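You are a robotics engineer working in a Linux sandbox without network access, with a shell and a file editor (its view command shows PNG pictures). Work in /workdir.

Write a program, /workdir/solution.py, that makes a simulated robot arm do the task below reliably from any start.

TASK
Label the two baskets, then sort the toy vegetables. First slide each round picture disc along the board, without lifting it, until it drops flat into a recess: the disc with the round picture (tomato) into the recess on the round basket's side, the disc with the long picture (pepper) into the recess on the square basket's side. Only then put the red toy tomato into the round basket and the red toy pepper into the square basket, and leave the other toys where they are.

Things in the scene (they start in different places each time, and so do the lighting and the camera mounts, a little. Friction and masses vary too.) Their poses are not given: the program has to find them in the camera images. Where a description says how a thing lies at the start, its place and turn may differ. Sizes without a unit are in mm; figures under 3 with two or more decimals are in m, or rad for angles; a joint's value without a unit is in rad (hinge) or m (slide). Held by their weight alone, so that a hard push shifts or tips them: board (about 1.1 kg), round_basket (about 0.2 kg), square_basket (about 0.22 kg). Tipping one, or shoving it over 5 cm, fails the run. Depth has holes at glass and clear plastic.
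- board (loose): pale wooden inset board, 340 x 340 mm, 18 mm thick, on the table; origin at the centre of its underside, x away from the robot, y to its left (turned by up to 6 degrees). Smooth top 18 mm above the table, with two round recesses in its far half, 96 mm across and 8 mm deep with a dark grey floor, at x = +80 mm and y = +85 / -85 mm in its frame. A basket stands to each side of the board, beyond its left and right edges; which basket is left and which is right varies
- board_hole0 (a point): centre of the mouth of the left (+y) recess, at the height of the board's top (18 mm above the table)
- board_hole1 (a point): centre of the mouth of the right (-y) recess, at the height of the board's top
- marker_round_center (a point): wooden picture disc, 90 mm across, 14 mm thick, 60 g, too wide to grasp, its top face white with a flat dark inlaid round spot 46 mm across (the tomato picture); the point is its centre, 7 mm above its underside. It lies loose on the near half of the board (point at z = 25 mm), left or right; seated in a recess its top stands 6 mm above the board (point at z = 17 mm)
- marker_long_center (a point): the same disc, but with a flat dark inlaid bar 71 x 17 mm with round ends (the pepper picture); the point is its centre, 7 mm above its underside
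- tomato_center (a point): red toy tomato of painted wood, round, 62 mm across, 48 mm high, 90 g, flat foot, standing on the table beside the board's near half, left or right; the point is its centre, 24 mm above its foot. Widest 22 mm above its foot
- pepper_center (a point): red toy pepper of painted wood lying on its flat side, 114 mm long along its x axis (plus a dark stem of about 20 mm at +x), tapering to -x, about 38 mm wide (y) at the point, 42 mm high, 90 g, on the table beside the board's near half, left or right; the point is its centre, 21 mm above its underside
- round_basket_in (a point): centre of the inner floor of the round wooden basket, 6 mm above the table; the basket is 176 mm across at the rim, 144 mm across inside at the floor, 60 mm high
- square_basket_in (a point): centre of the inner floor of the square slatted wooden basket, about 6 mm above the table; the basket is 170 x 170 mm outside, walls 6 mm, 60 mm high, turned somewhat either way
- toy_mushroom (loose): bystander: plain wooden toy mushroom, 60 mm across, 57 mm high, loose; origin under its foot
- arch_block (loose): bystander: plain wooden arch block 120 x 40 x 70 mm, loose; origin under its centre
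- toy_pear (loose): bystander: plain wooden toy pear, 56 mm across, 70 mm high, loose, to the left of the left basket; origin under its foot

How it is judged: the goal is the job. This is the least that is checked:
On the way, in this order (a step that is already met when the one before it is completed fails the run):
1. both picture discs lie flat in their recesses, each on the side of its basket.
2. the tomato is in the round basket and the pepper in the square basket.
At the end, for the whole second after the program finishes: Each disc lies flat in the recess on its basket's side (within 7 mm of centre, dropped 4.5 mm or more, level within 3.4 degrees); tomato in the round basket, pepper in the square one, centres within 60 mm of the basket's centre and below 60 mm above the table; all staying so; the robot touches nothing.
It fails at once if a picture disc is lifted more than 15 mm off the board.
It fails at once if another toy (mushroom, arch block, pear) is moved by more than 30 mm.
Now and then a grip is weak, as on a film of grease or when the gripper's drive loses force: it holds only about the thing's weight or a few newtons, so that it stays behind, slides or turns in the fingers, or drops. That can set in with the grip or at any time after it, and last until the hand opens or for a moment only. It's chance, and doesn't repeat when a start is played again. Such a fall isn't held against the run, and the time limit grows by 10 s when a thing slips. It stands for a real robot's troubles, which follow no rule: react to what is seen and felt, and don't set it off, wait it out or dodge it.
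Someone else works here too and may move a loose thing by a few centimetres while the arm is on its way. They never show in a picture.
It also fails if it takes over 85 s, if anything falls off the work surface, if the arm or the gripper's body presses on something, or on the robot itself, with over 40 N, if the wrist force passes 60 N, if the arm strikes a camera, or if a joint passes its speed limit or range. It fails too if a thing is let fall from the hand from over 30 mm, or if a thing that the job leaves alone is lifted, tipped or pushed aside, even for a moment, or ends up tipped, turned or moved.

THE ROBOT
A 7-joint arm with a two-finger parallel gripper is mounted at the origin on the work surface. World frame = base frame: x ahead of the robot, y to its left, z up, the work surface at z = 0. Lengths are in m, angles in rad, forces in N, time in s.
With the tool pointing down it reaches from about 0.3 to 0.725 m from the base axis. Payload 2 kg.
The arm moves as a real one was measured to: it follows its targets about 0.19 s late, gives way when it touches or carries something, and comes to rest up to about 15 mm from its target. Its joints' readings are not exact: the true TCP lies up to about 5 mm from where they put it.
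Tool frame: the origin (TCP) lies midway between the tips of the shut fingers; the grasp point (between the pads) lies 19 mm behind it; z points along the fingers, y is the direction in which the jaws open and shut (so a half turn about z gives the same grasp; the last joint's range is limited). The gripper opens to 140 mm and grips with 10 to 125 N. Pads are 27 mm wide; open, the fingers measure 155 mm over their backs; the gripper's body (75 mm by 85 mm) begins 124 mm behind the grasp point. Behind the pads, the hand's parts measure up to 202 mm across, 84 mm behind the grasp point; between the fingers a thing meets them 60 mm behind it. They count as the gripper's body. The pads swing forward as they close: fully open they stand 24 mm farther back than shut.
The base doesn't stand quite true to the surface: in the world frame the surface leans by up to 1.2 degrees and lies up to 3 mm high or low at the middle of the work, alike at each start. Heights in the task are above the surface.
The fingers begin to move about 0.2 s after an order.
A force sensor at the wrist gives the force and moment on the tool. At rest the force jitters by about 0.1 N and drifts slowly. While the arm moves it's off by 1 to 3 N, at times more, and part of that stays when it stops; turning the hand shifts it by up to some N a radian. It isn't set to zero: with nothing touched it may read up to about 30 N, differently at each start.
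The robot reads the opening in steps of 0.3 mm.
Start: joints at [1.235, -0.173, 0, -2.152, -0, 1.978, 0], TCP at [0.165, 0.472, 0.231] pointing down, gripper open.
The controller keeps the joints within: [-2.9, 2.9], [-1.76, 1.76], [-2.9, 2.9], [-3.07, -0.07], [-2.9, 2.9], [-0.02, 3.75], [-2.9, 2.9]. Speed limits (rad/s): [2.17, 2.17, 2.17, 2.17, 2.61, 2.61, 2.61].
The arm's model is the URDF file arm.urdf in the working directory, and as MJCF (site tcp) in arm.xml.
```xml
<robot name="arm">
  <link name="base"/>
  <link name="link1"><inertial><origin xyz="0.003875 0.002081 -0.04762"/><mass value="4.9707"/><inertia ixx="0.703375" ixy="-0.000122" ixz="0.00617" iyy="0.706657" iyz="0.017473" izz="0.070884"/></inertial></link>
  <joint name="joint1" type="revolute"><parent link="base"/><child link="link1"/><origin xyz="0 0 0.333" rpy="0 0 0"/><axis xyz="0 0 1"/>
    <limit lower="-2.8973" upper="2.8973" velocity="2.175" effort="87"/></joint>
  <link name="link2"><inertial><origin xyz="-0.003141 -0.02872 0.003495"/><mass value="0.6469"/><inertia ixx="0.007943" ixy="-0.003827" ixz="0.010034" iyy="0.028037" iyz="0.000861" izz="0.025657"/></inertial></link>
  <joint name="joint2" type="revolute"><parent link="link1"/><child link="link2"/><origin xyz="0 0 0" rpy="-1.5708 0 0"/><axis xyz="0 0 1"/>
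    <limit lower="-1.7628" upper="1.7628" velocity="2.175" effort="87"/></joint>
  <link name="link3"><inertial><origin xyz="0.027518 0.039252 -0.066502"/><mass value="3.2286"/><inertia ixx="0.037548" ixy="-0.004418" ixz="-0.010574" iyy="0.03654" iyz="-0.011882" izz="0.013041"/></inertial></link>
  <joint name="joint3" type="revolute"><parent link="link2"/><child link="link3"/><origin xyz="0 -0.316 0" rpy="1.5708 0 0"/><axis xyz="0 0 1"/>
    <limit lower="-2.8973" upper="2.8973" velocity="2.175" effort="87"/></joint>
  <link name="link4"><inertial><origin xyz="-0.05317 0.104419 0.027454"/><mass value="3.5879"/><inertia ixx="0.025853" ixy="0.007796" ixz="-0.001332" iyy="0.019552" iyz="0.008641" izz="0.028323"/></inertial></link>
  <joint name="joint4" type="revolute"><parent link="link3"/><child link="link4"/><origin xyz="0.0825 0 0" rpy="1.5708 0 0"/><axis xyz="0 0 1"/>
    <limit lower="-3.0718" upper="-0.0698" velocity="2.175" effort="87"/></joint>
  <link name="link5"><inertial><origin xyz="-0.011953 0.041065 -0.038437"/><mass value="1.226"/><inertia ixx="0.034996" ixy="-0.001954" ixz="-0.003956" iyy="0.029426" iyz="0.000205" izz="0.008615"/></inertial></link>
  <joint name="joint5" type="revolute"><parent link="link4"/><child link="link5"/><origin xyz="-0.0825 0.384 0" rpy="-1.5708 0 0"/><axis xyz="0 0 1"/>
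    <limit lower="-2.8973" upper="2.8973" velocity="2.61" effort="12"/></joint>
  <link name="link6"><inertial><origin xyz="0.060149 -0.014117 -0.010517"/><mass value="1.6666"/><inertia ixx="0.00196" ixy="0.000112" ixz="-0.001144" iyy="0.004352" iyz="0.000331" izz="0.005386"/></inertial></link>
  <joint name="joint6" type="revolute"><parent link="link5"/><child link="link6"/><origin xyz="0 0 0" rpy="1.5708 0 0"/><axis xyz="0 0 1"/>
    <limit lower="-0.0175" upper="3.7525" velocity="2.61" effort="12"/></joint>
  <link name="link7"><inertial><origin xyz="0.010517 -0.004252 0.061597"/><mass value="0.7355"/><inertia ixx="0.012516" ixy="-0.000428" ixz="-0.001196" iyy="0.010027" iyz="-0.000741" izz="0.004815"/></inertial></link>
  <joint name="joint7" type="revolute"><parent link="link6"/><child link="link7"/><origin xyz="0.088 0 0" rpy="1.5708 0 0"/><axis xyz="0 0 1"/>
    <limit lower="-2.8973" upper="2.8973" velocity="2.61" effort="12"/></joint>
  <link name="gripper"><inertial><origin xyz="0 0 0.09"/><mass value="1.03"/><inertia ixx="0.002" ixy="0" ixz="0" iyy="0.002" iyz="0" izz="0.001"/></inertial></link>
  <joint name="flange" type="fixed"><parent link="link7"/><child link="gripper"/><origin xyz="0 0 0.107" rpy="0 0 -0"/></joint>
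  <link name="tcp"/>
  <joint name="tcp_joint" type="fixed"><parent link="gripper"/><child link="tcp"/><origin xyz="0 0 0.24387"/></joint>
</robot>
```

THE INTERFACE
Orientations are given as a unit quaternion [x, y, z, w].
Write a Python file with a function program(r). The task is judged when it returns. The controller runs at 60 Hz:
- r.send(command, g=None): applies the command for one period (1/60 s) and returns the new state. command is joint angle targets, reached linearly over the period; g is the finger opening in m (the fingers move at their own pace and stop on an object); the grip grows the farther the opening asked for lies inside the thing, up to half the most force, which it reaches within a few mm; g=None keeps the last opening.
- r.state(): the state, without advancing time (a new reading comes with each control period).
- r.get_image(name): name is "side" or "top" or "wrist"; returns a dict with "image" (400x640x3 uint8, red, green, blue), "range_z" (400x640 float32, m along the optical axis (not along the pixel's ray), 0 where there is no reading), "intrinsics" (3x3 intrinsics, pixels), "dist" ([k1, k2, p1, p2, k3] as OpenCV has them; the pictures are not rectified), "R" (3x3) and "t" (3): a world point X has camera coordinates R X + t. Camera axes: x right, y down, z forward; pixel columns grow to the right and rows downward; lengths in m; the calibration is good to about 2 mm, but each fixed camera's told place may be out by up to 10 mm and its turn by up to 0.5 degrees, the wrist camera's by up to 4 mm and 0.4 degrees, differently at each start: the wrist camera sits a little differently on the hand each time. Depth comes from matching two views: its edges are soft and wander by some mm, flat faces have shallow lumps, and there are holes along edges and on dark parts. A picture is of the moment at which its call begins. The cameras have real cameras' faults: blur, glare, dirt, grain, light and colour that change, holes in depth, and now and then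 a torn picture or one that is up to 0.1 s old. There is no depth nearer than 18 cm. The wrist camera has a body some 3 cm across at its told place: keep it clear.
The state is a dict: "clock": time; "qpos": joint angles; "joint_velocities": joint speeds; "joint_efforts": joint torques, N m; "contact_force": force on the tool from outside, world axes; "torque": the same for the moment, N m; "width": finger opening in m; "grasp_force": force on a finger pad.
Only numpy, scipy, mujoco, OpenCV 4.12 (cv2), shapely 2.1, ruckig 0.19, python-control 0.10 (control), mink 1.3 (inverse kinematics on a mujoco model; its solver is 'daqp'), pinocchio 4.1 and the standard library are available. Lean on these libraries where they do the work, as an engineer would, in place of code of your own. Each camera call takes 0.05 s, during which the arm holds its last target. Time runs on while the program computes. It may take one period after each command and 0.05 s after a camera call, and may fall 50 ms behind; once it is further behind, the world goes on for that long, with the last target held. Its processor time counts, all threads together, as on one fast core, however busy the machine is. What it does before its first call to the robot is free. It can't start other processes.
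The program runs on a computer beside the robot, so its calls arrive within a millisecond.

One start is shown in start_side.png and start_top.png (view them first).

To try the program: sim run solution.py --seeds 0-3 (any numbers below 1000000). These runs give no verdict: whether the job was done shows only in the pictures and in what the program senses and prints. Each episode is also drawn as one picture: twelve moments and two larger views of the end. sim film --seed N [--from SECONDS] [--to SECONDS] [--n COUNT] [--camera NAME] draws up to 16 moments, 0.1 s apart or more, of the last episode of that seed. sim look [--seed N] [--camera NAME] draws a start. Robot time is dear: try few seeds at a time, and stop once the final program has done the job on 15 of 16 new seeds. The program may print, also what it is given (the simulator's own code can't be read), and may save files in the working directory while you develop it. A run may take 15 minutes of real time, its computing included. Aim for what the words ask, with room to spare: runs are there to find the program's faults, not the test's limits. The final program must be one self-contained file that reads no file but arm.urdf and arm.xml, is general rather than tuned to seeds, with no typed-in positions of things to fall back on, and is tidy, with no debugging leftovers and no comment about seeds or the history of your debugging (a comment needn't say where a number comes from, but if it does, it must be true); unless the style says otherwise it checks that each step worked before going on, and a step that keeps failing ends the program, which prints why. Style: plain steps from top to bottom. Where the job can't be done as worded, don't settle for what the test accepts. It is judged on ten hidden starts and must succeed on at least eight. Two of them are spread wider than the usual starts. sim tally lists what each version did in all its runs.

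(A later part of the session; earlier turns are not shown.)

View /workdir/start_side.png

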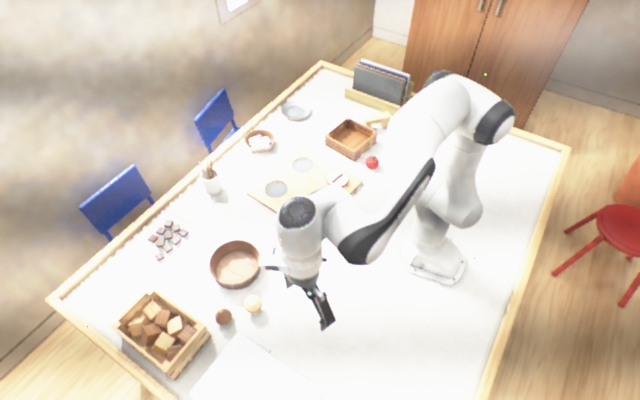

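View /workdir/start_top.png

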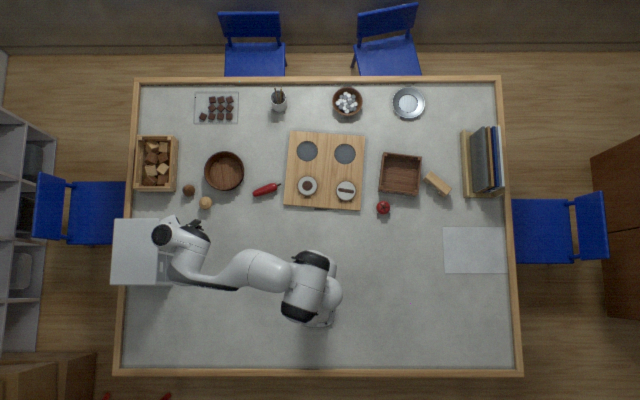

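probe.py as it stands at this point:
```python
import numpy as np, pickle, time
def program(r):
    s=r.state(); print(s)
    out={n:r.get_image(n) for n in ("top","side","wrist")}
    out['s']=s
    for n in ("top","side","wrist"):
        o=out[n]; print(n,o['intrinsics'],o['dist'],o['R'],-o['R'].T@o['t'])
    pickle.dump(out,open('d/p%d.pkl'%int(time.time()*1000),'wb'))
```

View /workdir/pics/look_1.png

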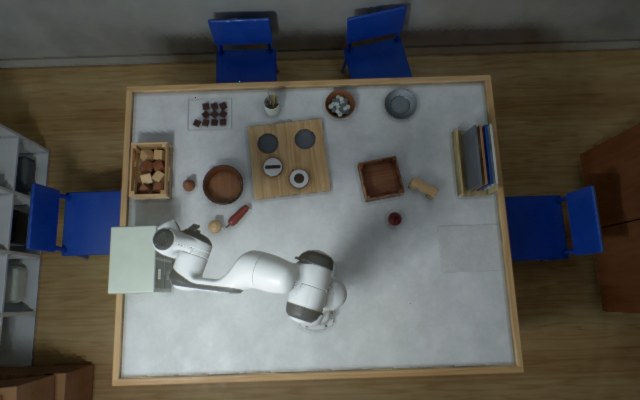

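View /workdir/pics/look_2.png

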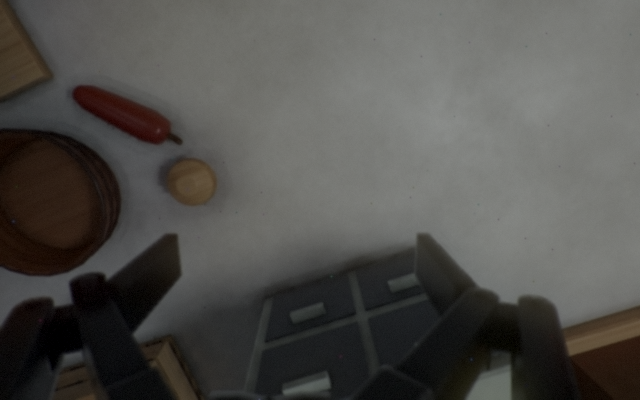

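```bash
cd /workdir; for s in 2 3 4 5 6 7 8 9 10 11 12 13; do sim look --seed $s --camera top; done; python -c "
import cv2,numpy as np
ims=[cv2.resize(cv2.imread('pics/look_%d.png'%i)[70:270,110:510],None,fx=1.5,fy=1.5,interpolation=cv2.INTER_CUBIC) for i in range(3,15)]
cv2.imwrite('d/m.png',np.vstack([np.hstack(ims[i:i+3]) for i in range(0,12,3)]))"
```

View /workdir/d/m.png

```text
picture: /workdir/pics/look_3.png
picture: /workdir/pics/look_4.png
picture: /workdir/pics/look_5.png
picture: /workdir/pics/look_6.png
picture: /workdir/pics/look_7.png
picture: /workdir/pics/look_8.png
picture: /workdir/pics/look_9.png
picture: /workdir/pics/look_10.png
picture: /workdir/pics/look_11.png
picture: /workdir/pics/look_12.png
picture: /workdir/pics/look_13.png
picture: /workdir/pics/look_14.png
```

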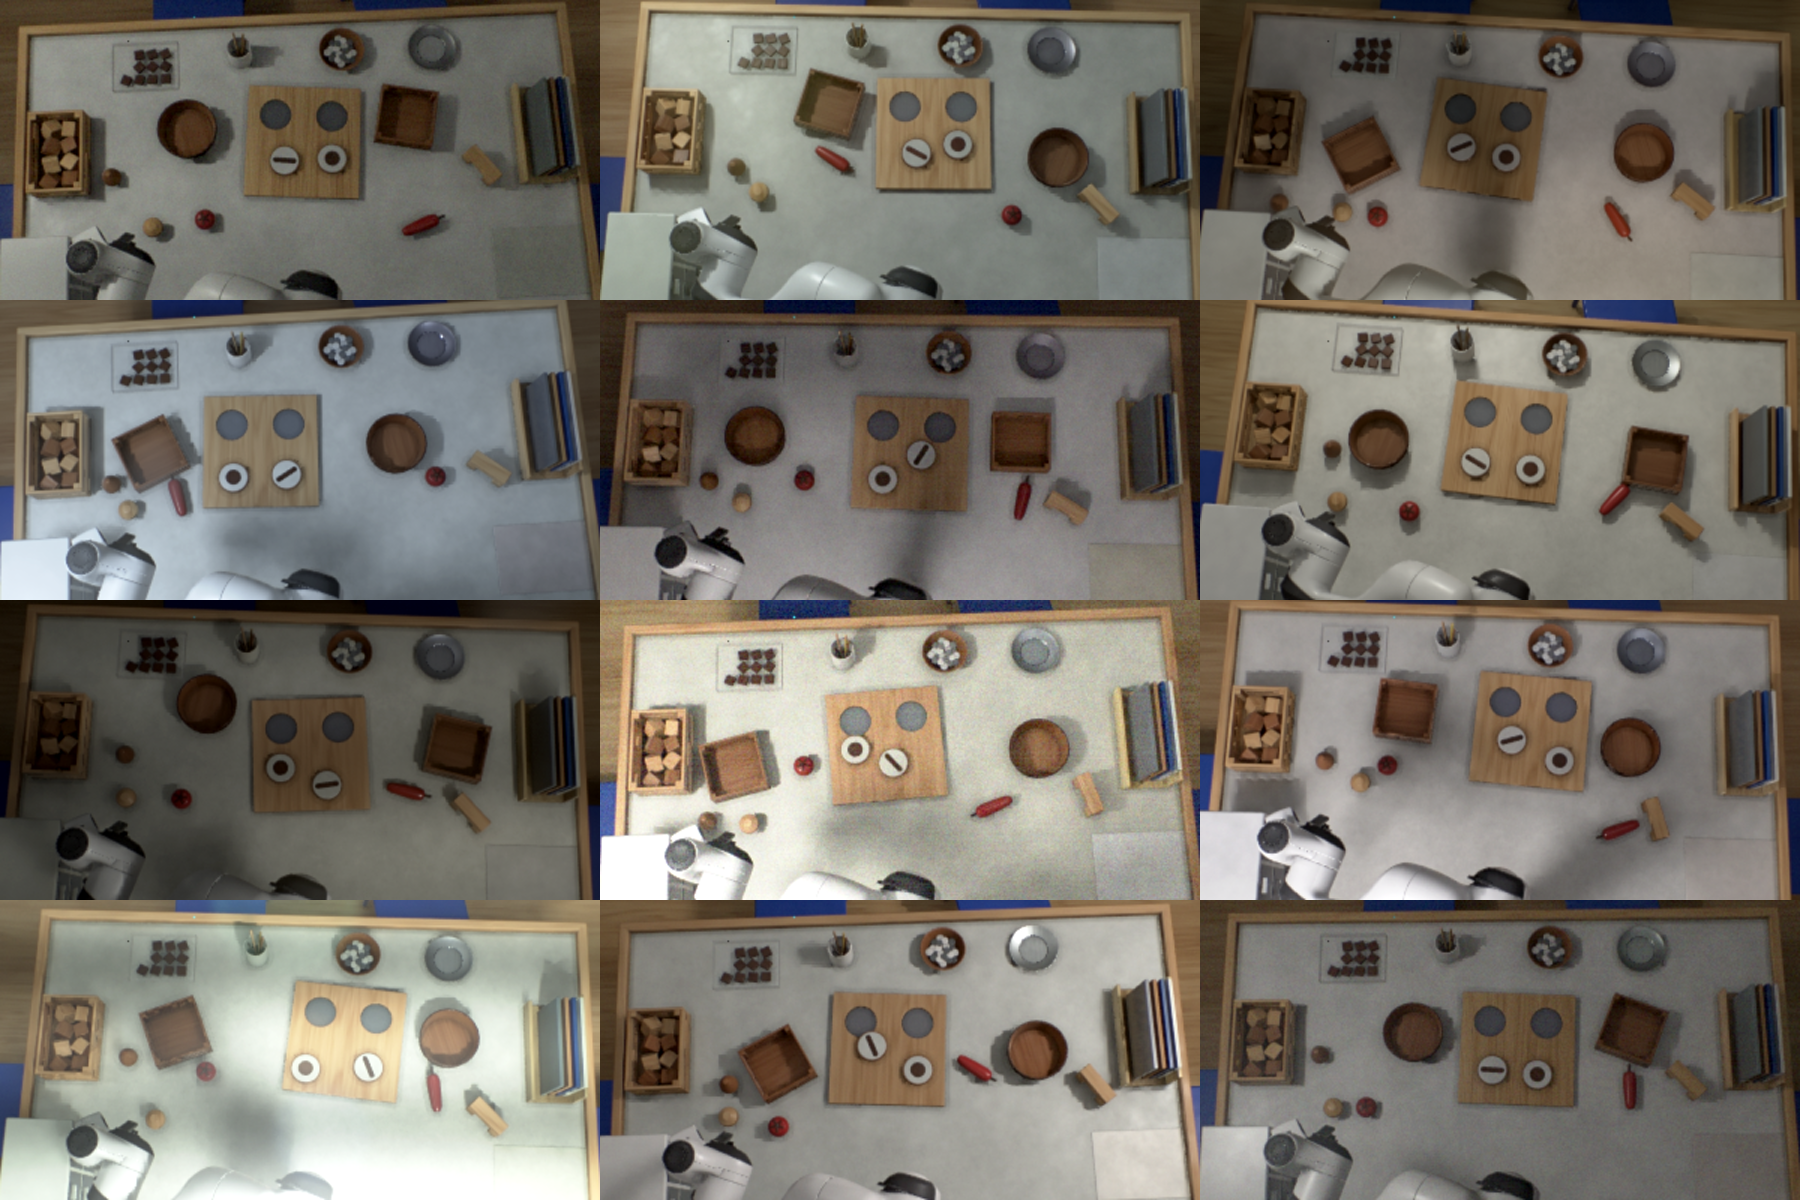

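```bash
cd /workdir; cat > probe.py <<'E'
import numpy as np, pickle, time, mujoco, mink
from scipy.spatial.transform import Rotation as Ro
m=mujoco.MjModel.from_xml_path('arm.xml'); cfg=mink.Configuration(m); dat=mujoco.MjData(m)
task=mink.FrameTask('tcp','site',1.,1.,lm_damping=1e-6)
def fk(q):
    dat.qpos[:]=q; mujoco.mj_kinematics(m,dat); return dat.site_xpos[0].copy(),dat.site_xmat[0].reshape(3,3).copy()
def ik(p,yaw,q):
    R=Ro.from_euler('z',yaw).as_matrix()@np.diag([1,-1,-1.])
    cfg.update(q); task.set_target(mink.SE3.from_rotation_and_translation(mink.SO3.from_matrix(R),np.array(p)))
    for i in range(2): cfg.integrate_inplace(mink.solve_ik(cfg,[task],1.,'daqp',damping=1e-6),1.)
    return cfg.q.copy()
def program(r):
    s=r.state(); log=[]; shots=[]
    shots.append({n:r.get_image(n) for n in ("top","side","wrist")}); shots[-1]['s']=s
    st=dict(q=s['qpos'].copy()); p,R=fk(st['q']); st['p']=np.r_[p,np.arctan2(R[1,0],R[0,0])]
    def go(t,T,g=None,hold=.6):
        a=st['p']; t=np.array(t); n=int(T*60)
        for i in range(1,n+1+int(hold*60)):
            u=min(i/n,1); u=u**3*(10-15*u+6*u*u); x=a+(t-a)*u
            st['q']=ik(x[:3],x[3],st['q']); s=r.send(st['q'],g)
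            log.append(np.r_[s['clock'],x,fk(s['qpos'])[0],st['q'],s['qpos'],s['contact_force'],s['width']])
        st['p']=t
        shots.append({'wrist':r.get_image('wrist'),'s':s})
    go([.45,.33,.25,0],1.2)
    go([.5,0,.25,0],1.2,0.)
    go([.48,0.05,.08,0],1.0)
    go([.45,-.33,.25,0],1.3,.14)
    pickle.dump((shots,np.array(log)),open('d/s%d.pkl'%int(time.time()*1000),'wb'))
E
rm d/*.pkl; for s in 6 8 9 11; do sim run probe.py --seeds $s; mv d/s*.pkl d/a$s.pk; done
cat > v.py <<'E'
import pickle,cv2,numpy as np,matplotlib; matplotlib.use('Agg'); import matplotlib.pyplot as P
def cloud(o):
    K=o['intrinsics']; v,u=np.mgrid[:400,:640]
    n=cv2.undistortPoints(np.dstack([u,v]).reshape(-1,1,2).astype(np.float32),K,np.array(o['dist'])).reshape(400,640,2)
    X=np.dstack([n,np.ones((400,640))])*o['range_z'][...,None]
    W=(X-o['t'])@o['R']; W[o['range_z']==0]=np.nan; return W
def hz(o,lo=-.02,hi=.08):
    z=cloud(o)[...,2]; c=cv2.applyColorMap(np.clip(np.nan_to_num((z-lo)/(hi-lo))*255,0,255).astype(np.uint8),cv2.COLORMAP_TURBO); c[np.isnan(z)]=0; return c
if __name__=='__main__':
  for s in (6,8,9,11):
    sh,L=pickle.load(open(f'd/a{s}.pk','rb'))
    os=[sh[0]['top'],sh[0]['side']]+[x['wrist'] for x in sh[1:]]
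    t=[np.hstack([o['image'][...,::-1],hz(o)]) for o in os]
    cv2.imwrite(f'd/v{s}.png',np.vstack([np.hstack(t[i:i+2]) for i in (0,2,4)]))
  f,a=P.subplots(4,1,figsize=(14,12))
  a[0].plot(L[:,0],L[:,1:4],'--');a[0].plot(L[:,0],L[:,5:8]);a[1].plot(L[12:,0],1e3*(L[12:,5:8]-L[:-12,1:4]));a[1].grid()
  a[2].plot(L[12:,0],L[12:,15:22]-L[:-12,8:15]);a[2].legend(range(1,8));a[3].plot(L[:,0],L[:,22:25]);a[3].plot(L[:,0],L[:,25]*100);P.savefig('d/l.png')
E
python v.py
```

View /workdir/d/v6.png

View /workdir/d/v11.png

View /workdir/d/l.png

```text
seed 6: ran (8.75 s)
  peaks (forces smoothed over 0.04 s; joint_speed as a share of its limit): {'wrist_N': 3.0, 'joint_speed': 0.42}
seed 6 drawn, picture: /workdir/pics/film_2_6.png
1 run
seed 8: ran (8.75 s)
  peaks (forces smoothed over 0.04 s; joint_speed as a share of its limit): {'wrist_N': 3.0, 'joint_speed': 0.42}
seed 8 drawn, picture: /workdir/pics/film_3_8.png
1 run
seed 9: ran (8.75 s)
  peaks (forces smoothed over 0.04 s; joint_speed as a share of its limit): {'wrist_N': 3.0, 'joint_speed': 0.42}
seed 9 drawn, picture: /workdir/pics/film_4_9.png
1 run
seed 11: ran (8.75 s)
  peaks (forces smoothed over 0.04 s; joint_speed as a share of its limit): {'wrist_N': 3.0, 'joint_speed': 0.42}
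seed 11 drawn, picture: /workdir/pics/film_5_11.png
1 run
```

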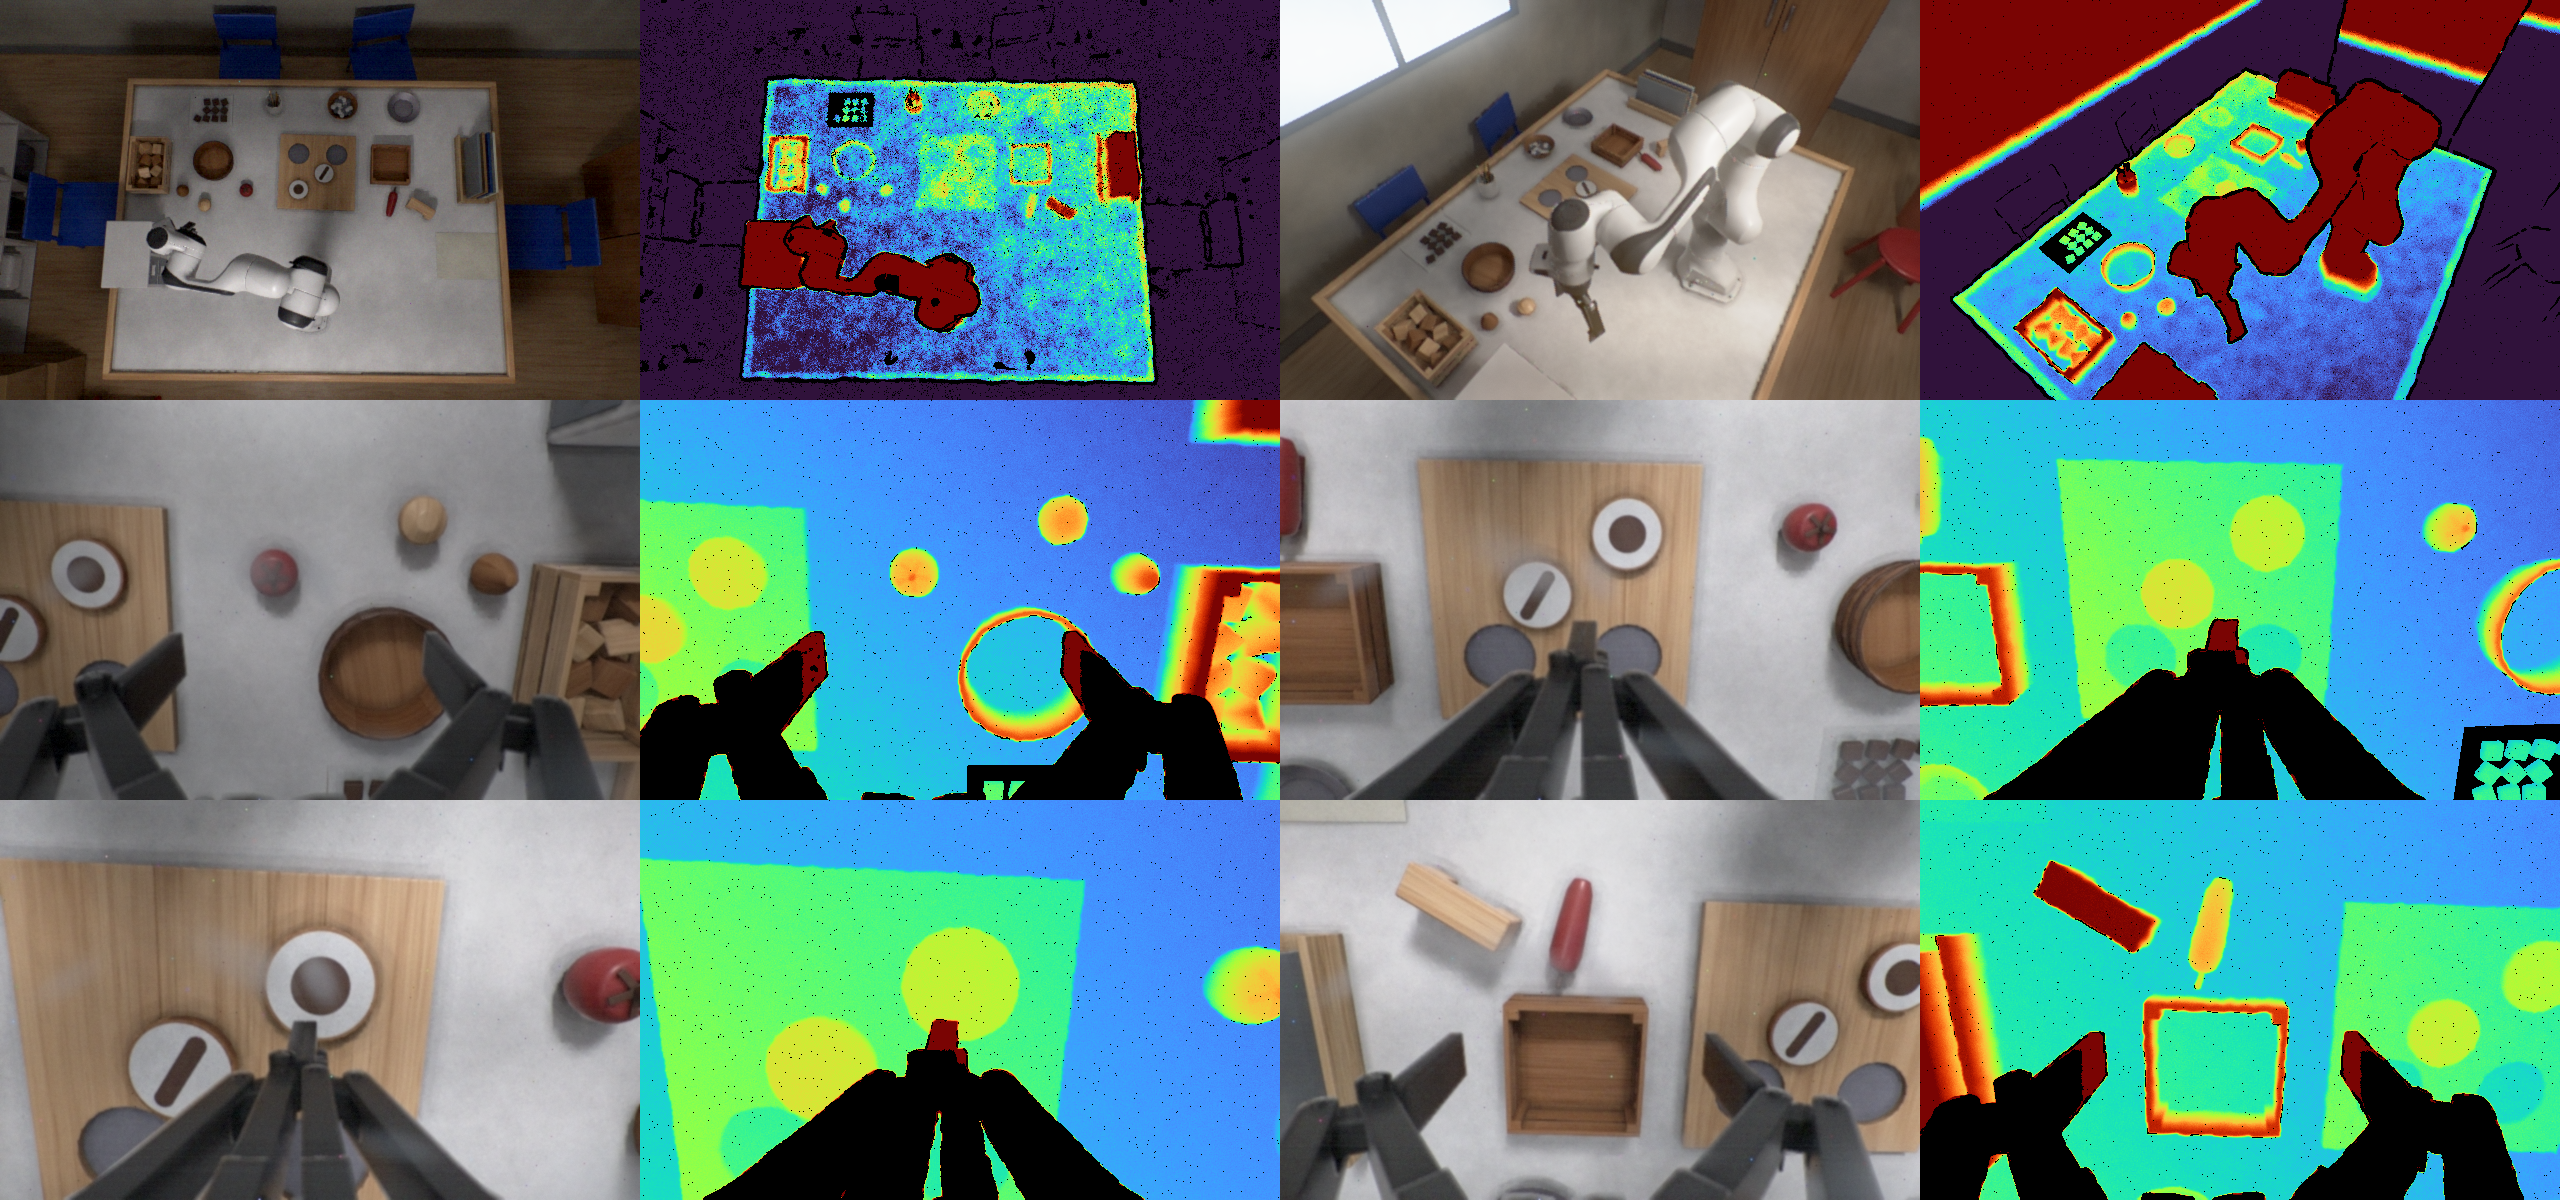

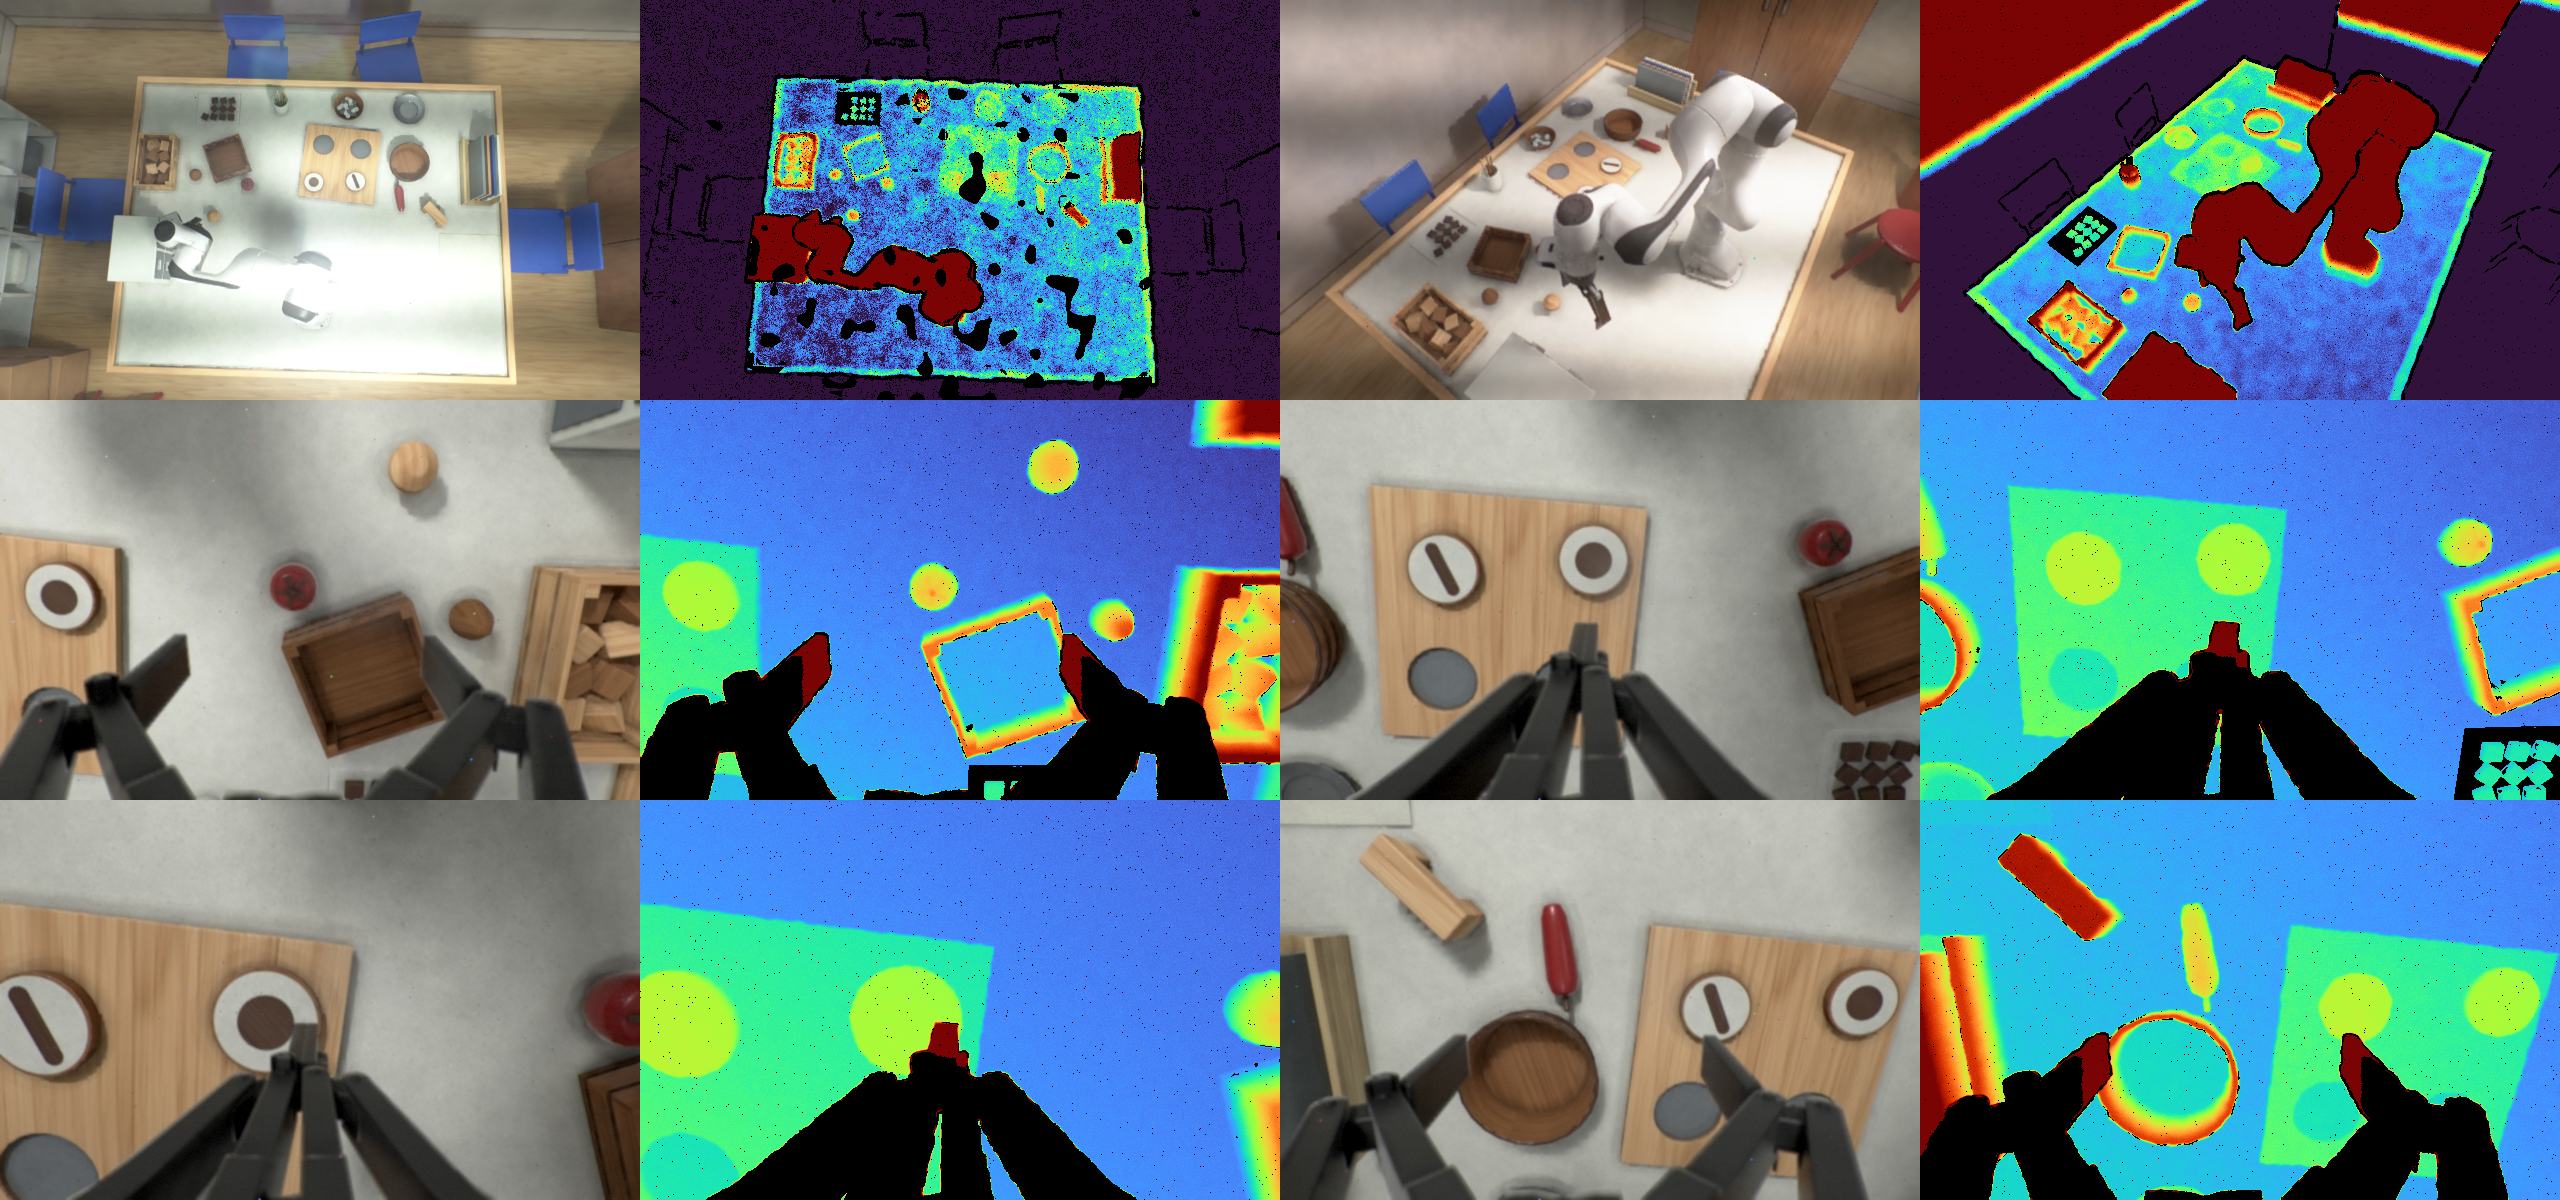

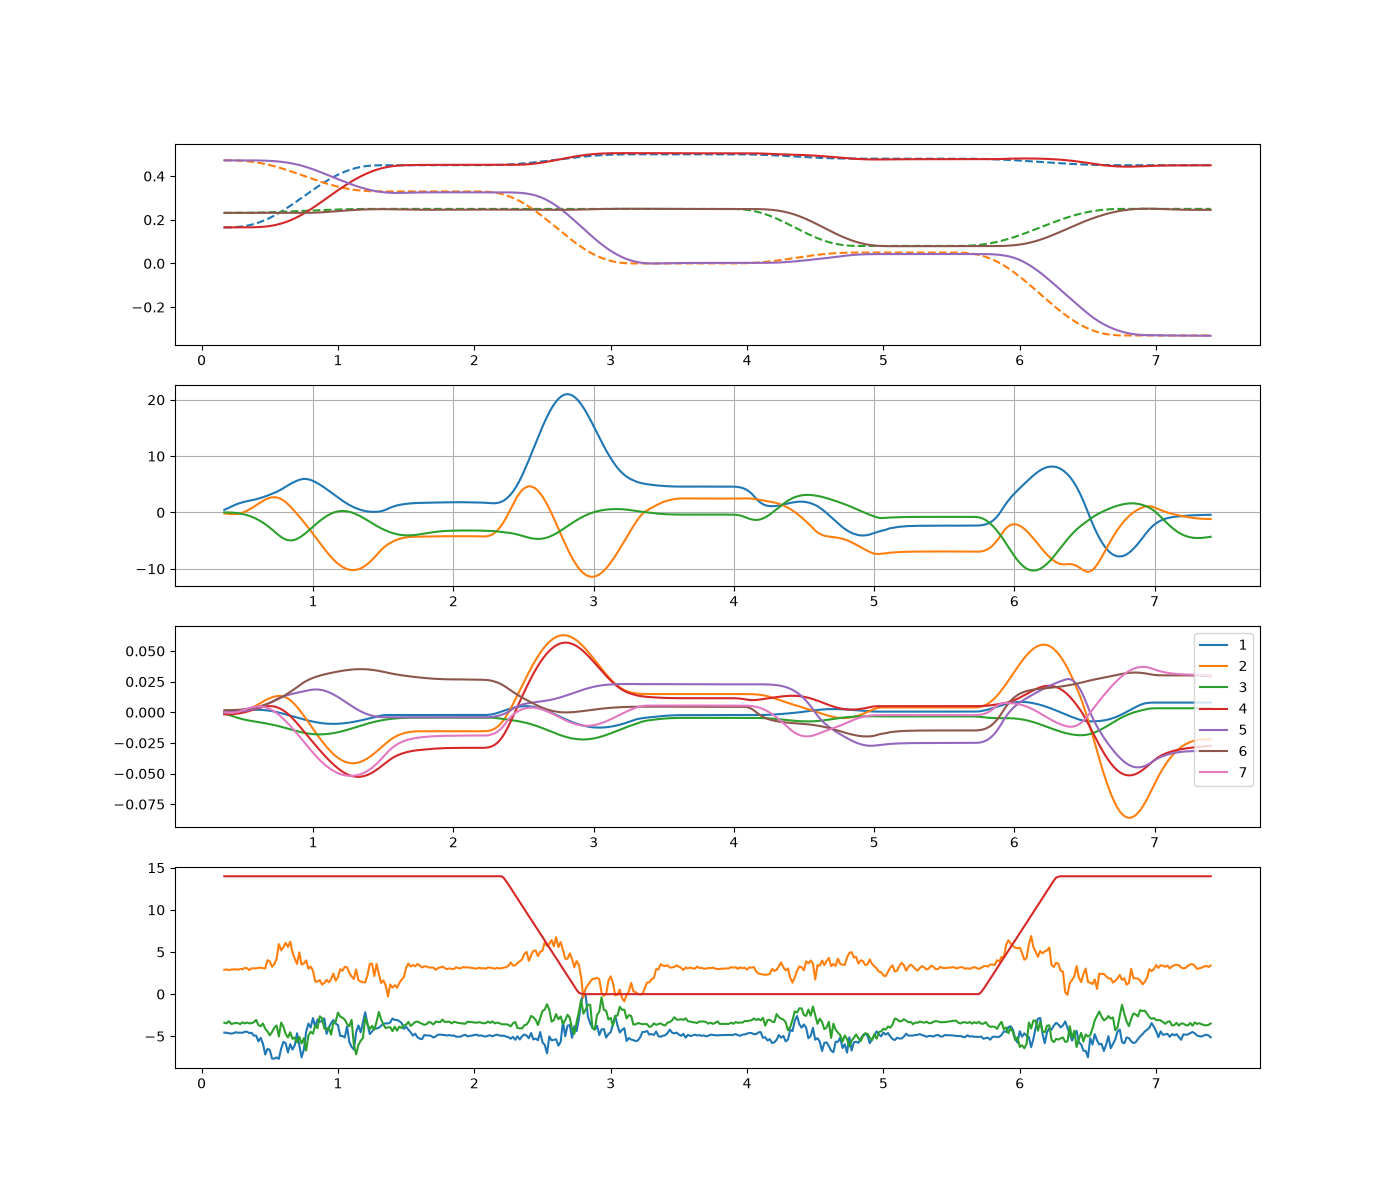

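```bash
cd /workdir; cat > v2.py <<'E'
from v import *
from probe import fk
f,a=P.subplots(4,4,figsize=(18,14)); rows=[]
for i,s in enumerate((6,8,9,11)):
    sh,L=pickle.load(open(f'd/a{s}.pk','rb'))
    if s in(8,9): rows.append(np.hstack([x['wrist']['image'][...,::-1] for x in sh[1:]]))
    for j,k in enumerate((1,2)):
        o=sh[k]['wrist']; p,R=fk(sh[k]['s']['qpos']); W=(cloud(o).reshape(-1,3)-p)@R*1e3
        print(s,(-o['R'].T@o['t']-p)@R, (o['R']@R)[2])
        W=W[W[:,2]<30]
        a[i,2*j].plot(W[:,1],W[:,2],',');a[i,2*j+1].plot(W[:,0],W[:,2],',');a[i,2*j].grid();a[i,2*j+1].grid()
P.tight_layout();P.savefig('d/l.png'); cv2.imwrite('d/m.png',np.vstack(rows))
E
python v2.py
```

View /workdir/d/m.png

View /workdir/d/l.png

```text
6 [-0.08146163 -0.01063465 -0.2239542 ] [ 2.43039770e-01 -7.74105760e-04  9.70016016e-01]
6 [-0.08146067 -0.01063225 -0.22395841] [ 2.43049069e-01 -7.73787927e-04  9.70013686e-01]
8 [-0.08145825 -0.01063224 -0.22395333] [ 2.43037107e-01 -7.68020160e-04  9.70016688e-01]
8 [-0.08145831 -0.01062554 -0.22395533] [ 2.43038081e-01 -7.70371717e-04  9.70016442e-01]
9 [-0.08145798 -0.0106325  -0.22395553] [ 2.43050011e-01 -7.78163630e-04  9.70013447e-01]
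9 [-0.08146162 -0.01063591 -0.22395605] [ 2.43042621e-01 -7.69937446e-04  9.70015305e-01]
11 [-0.08145407 -0.01062891 -0.22395833] [ 2.43045352e-01 -7.74036378e-04  9.70014617e-01]
11 [-0.08145852 -0.0106353  -0.22395898] [ 2.43043654e-01 -7.79014864e-04  9.70015039e-01]
```

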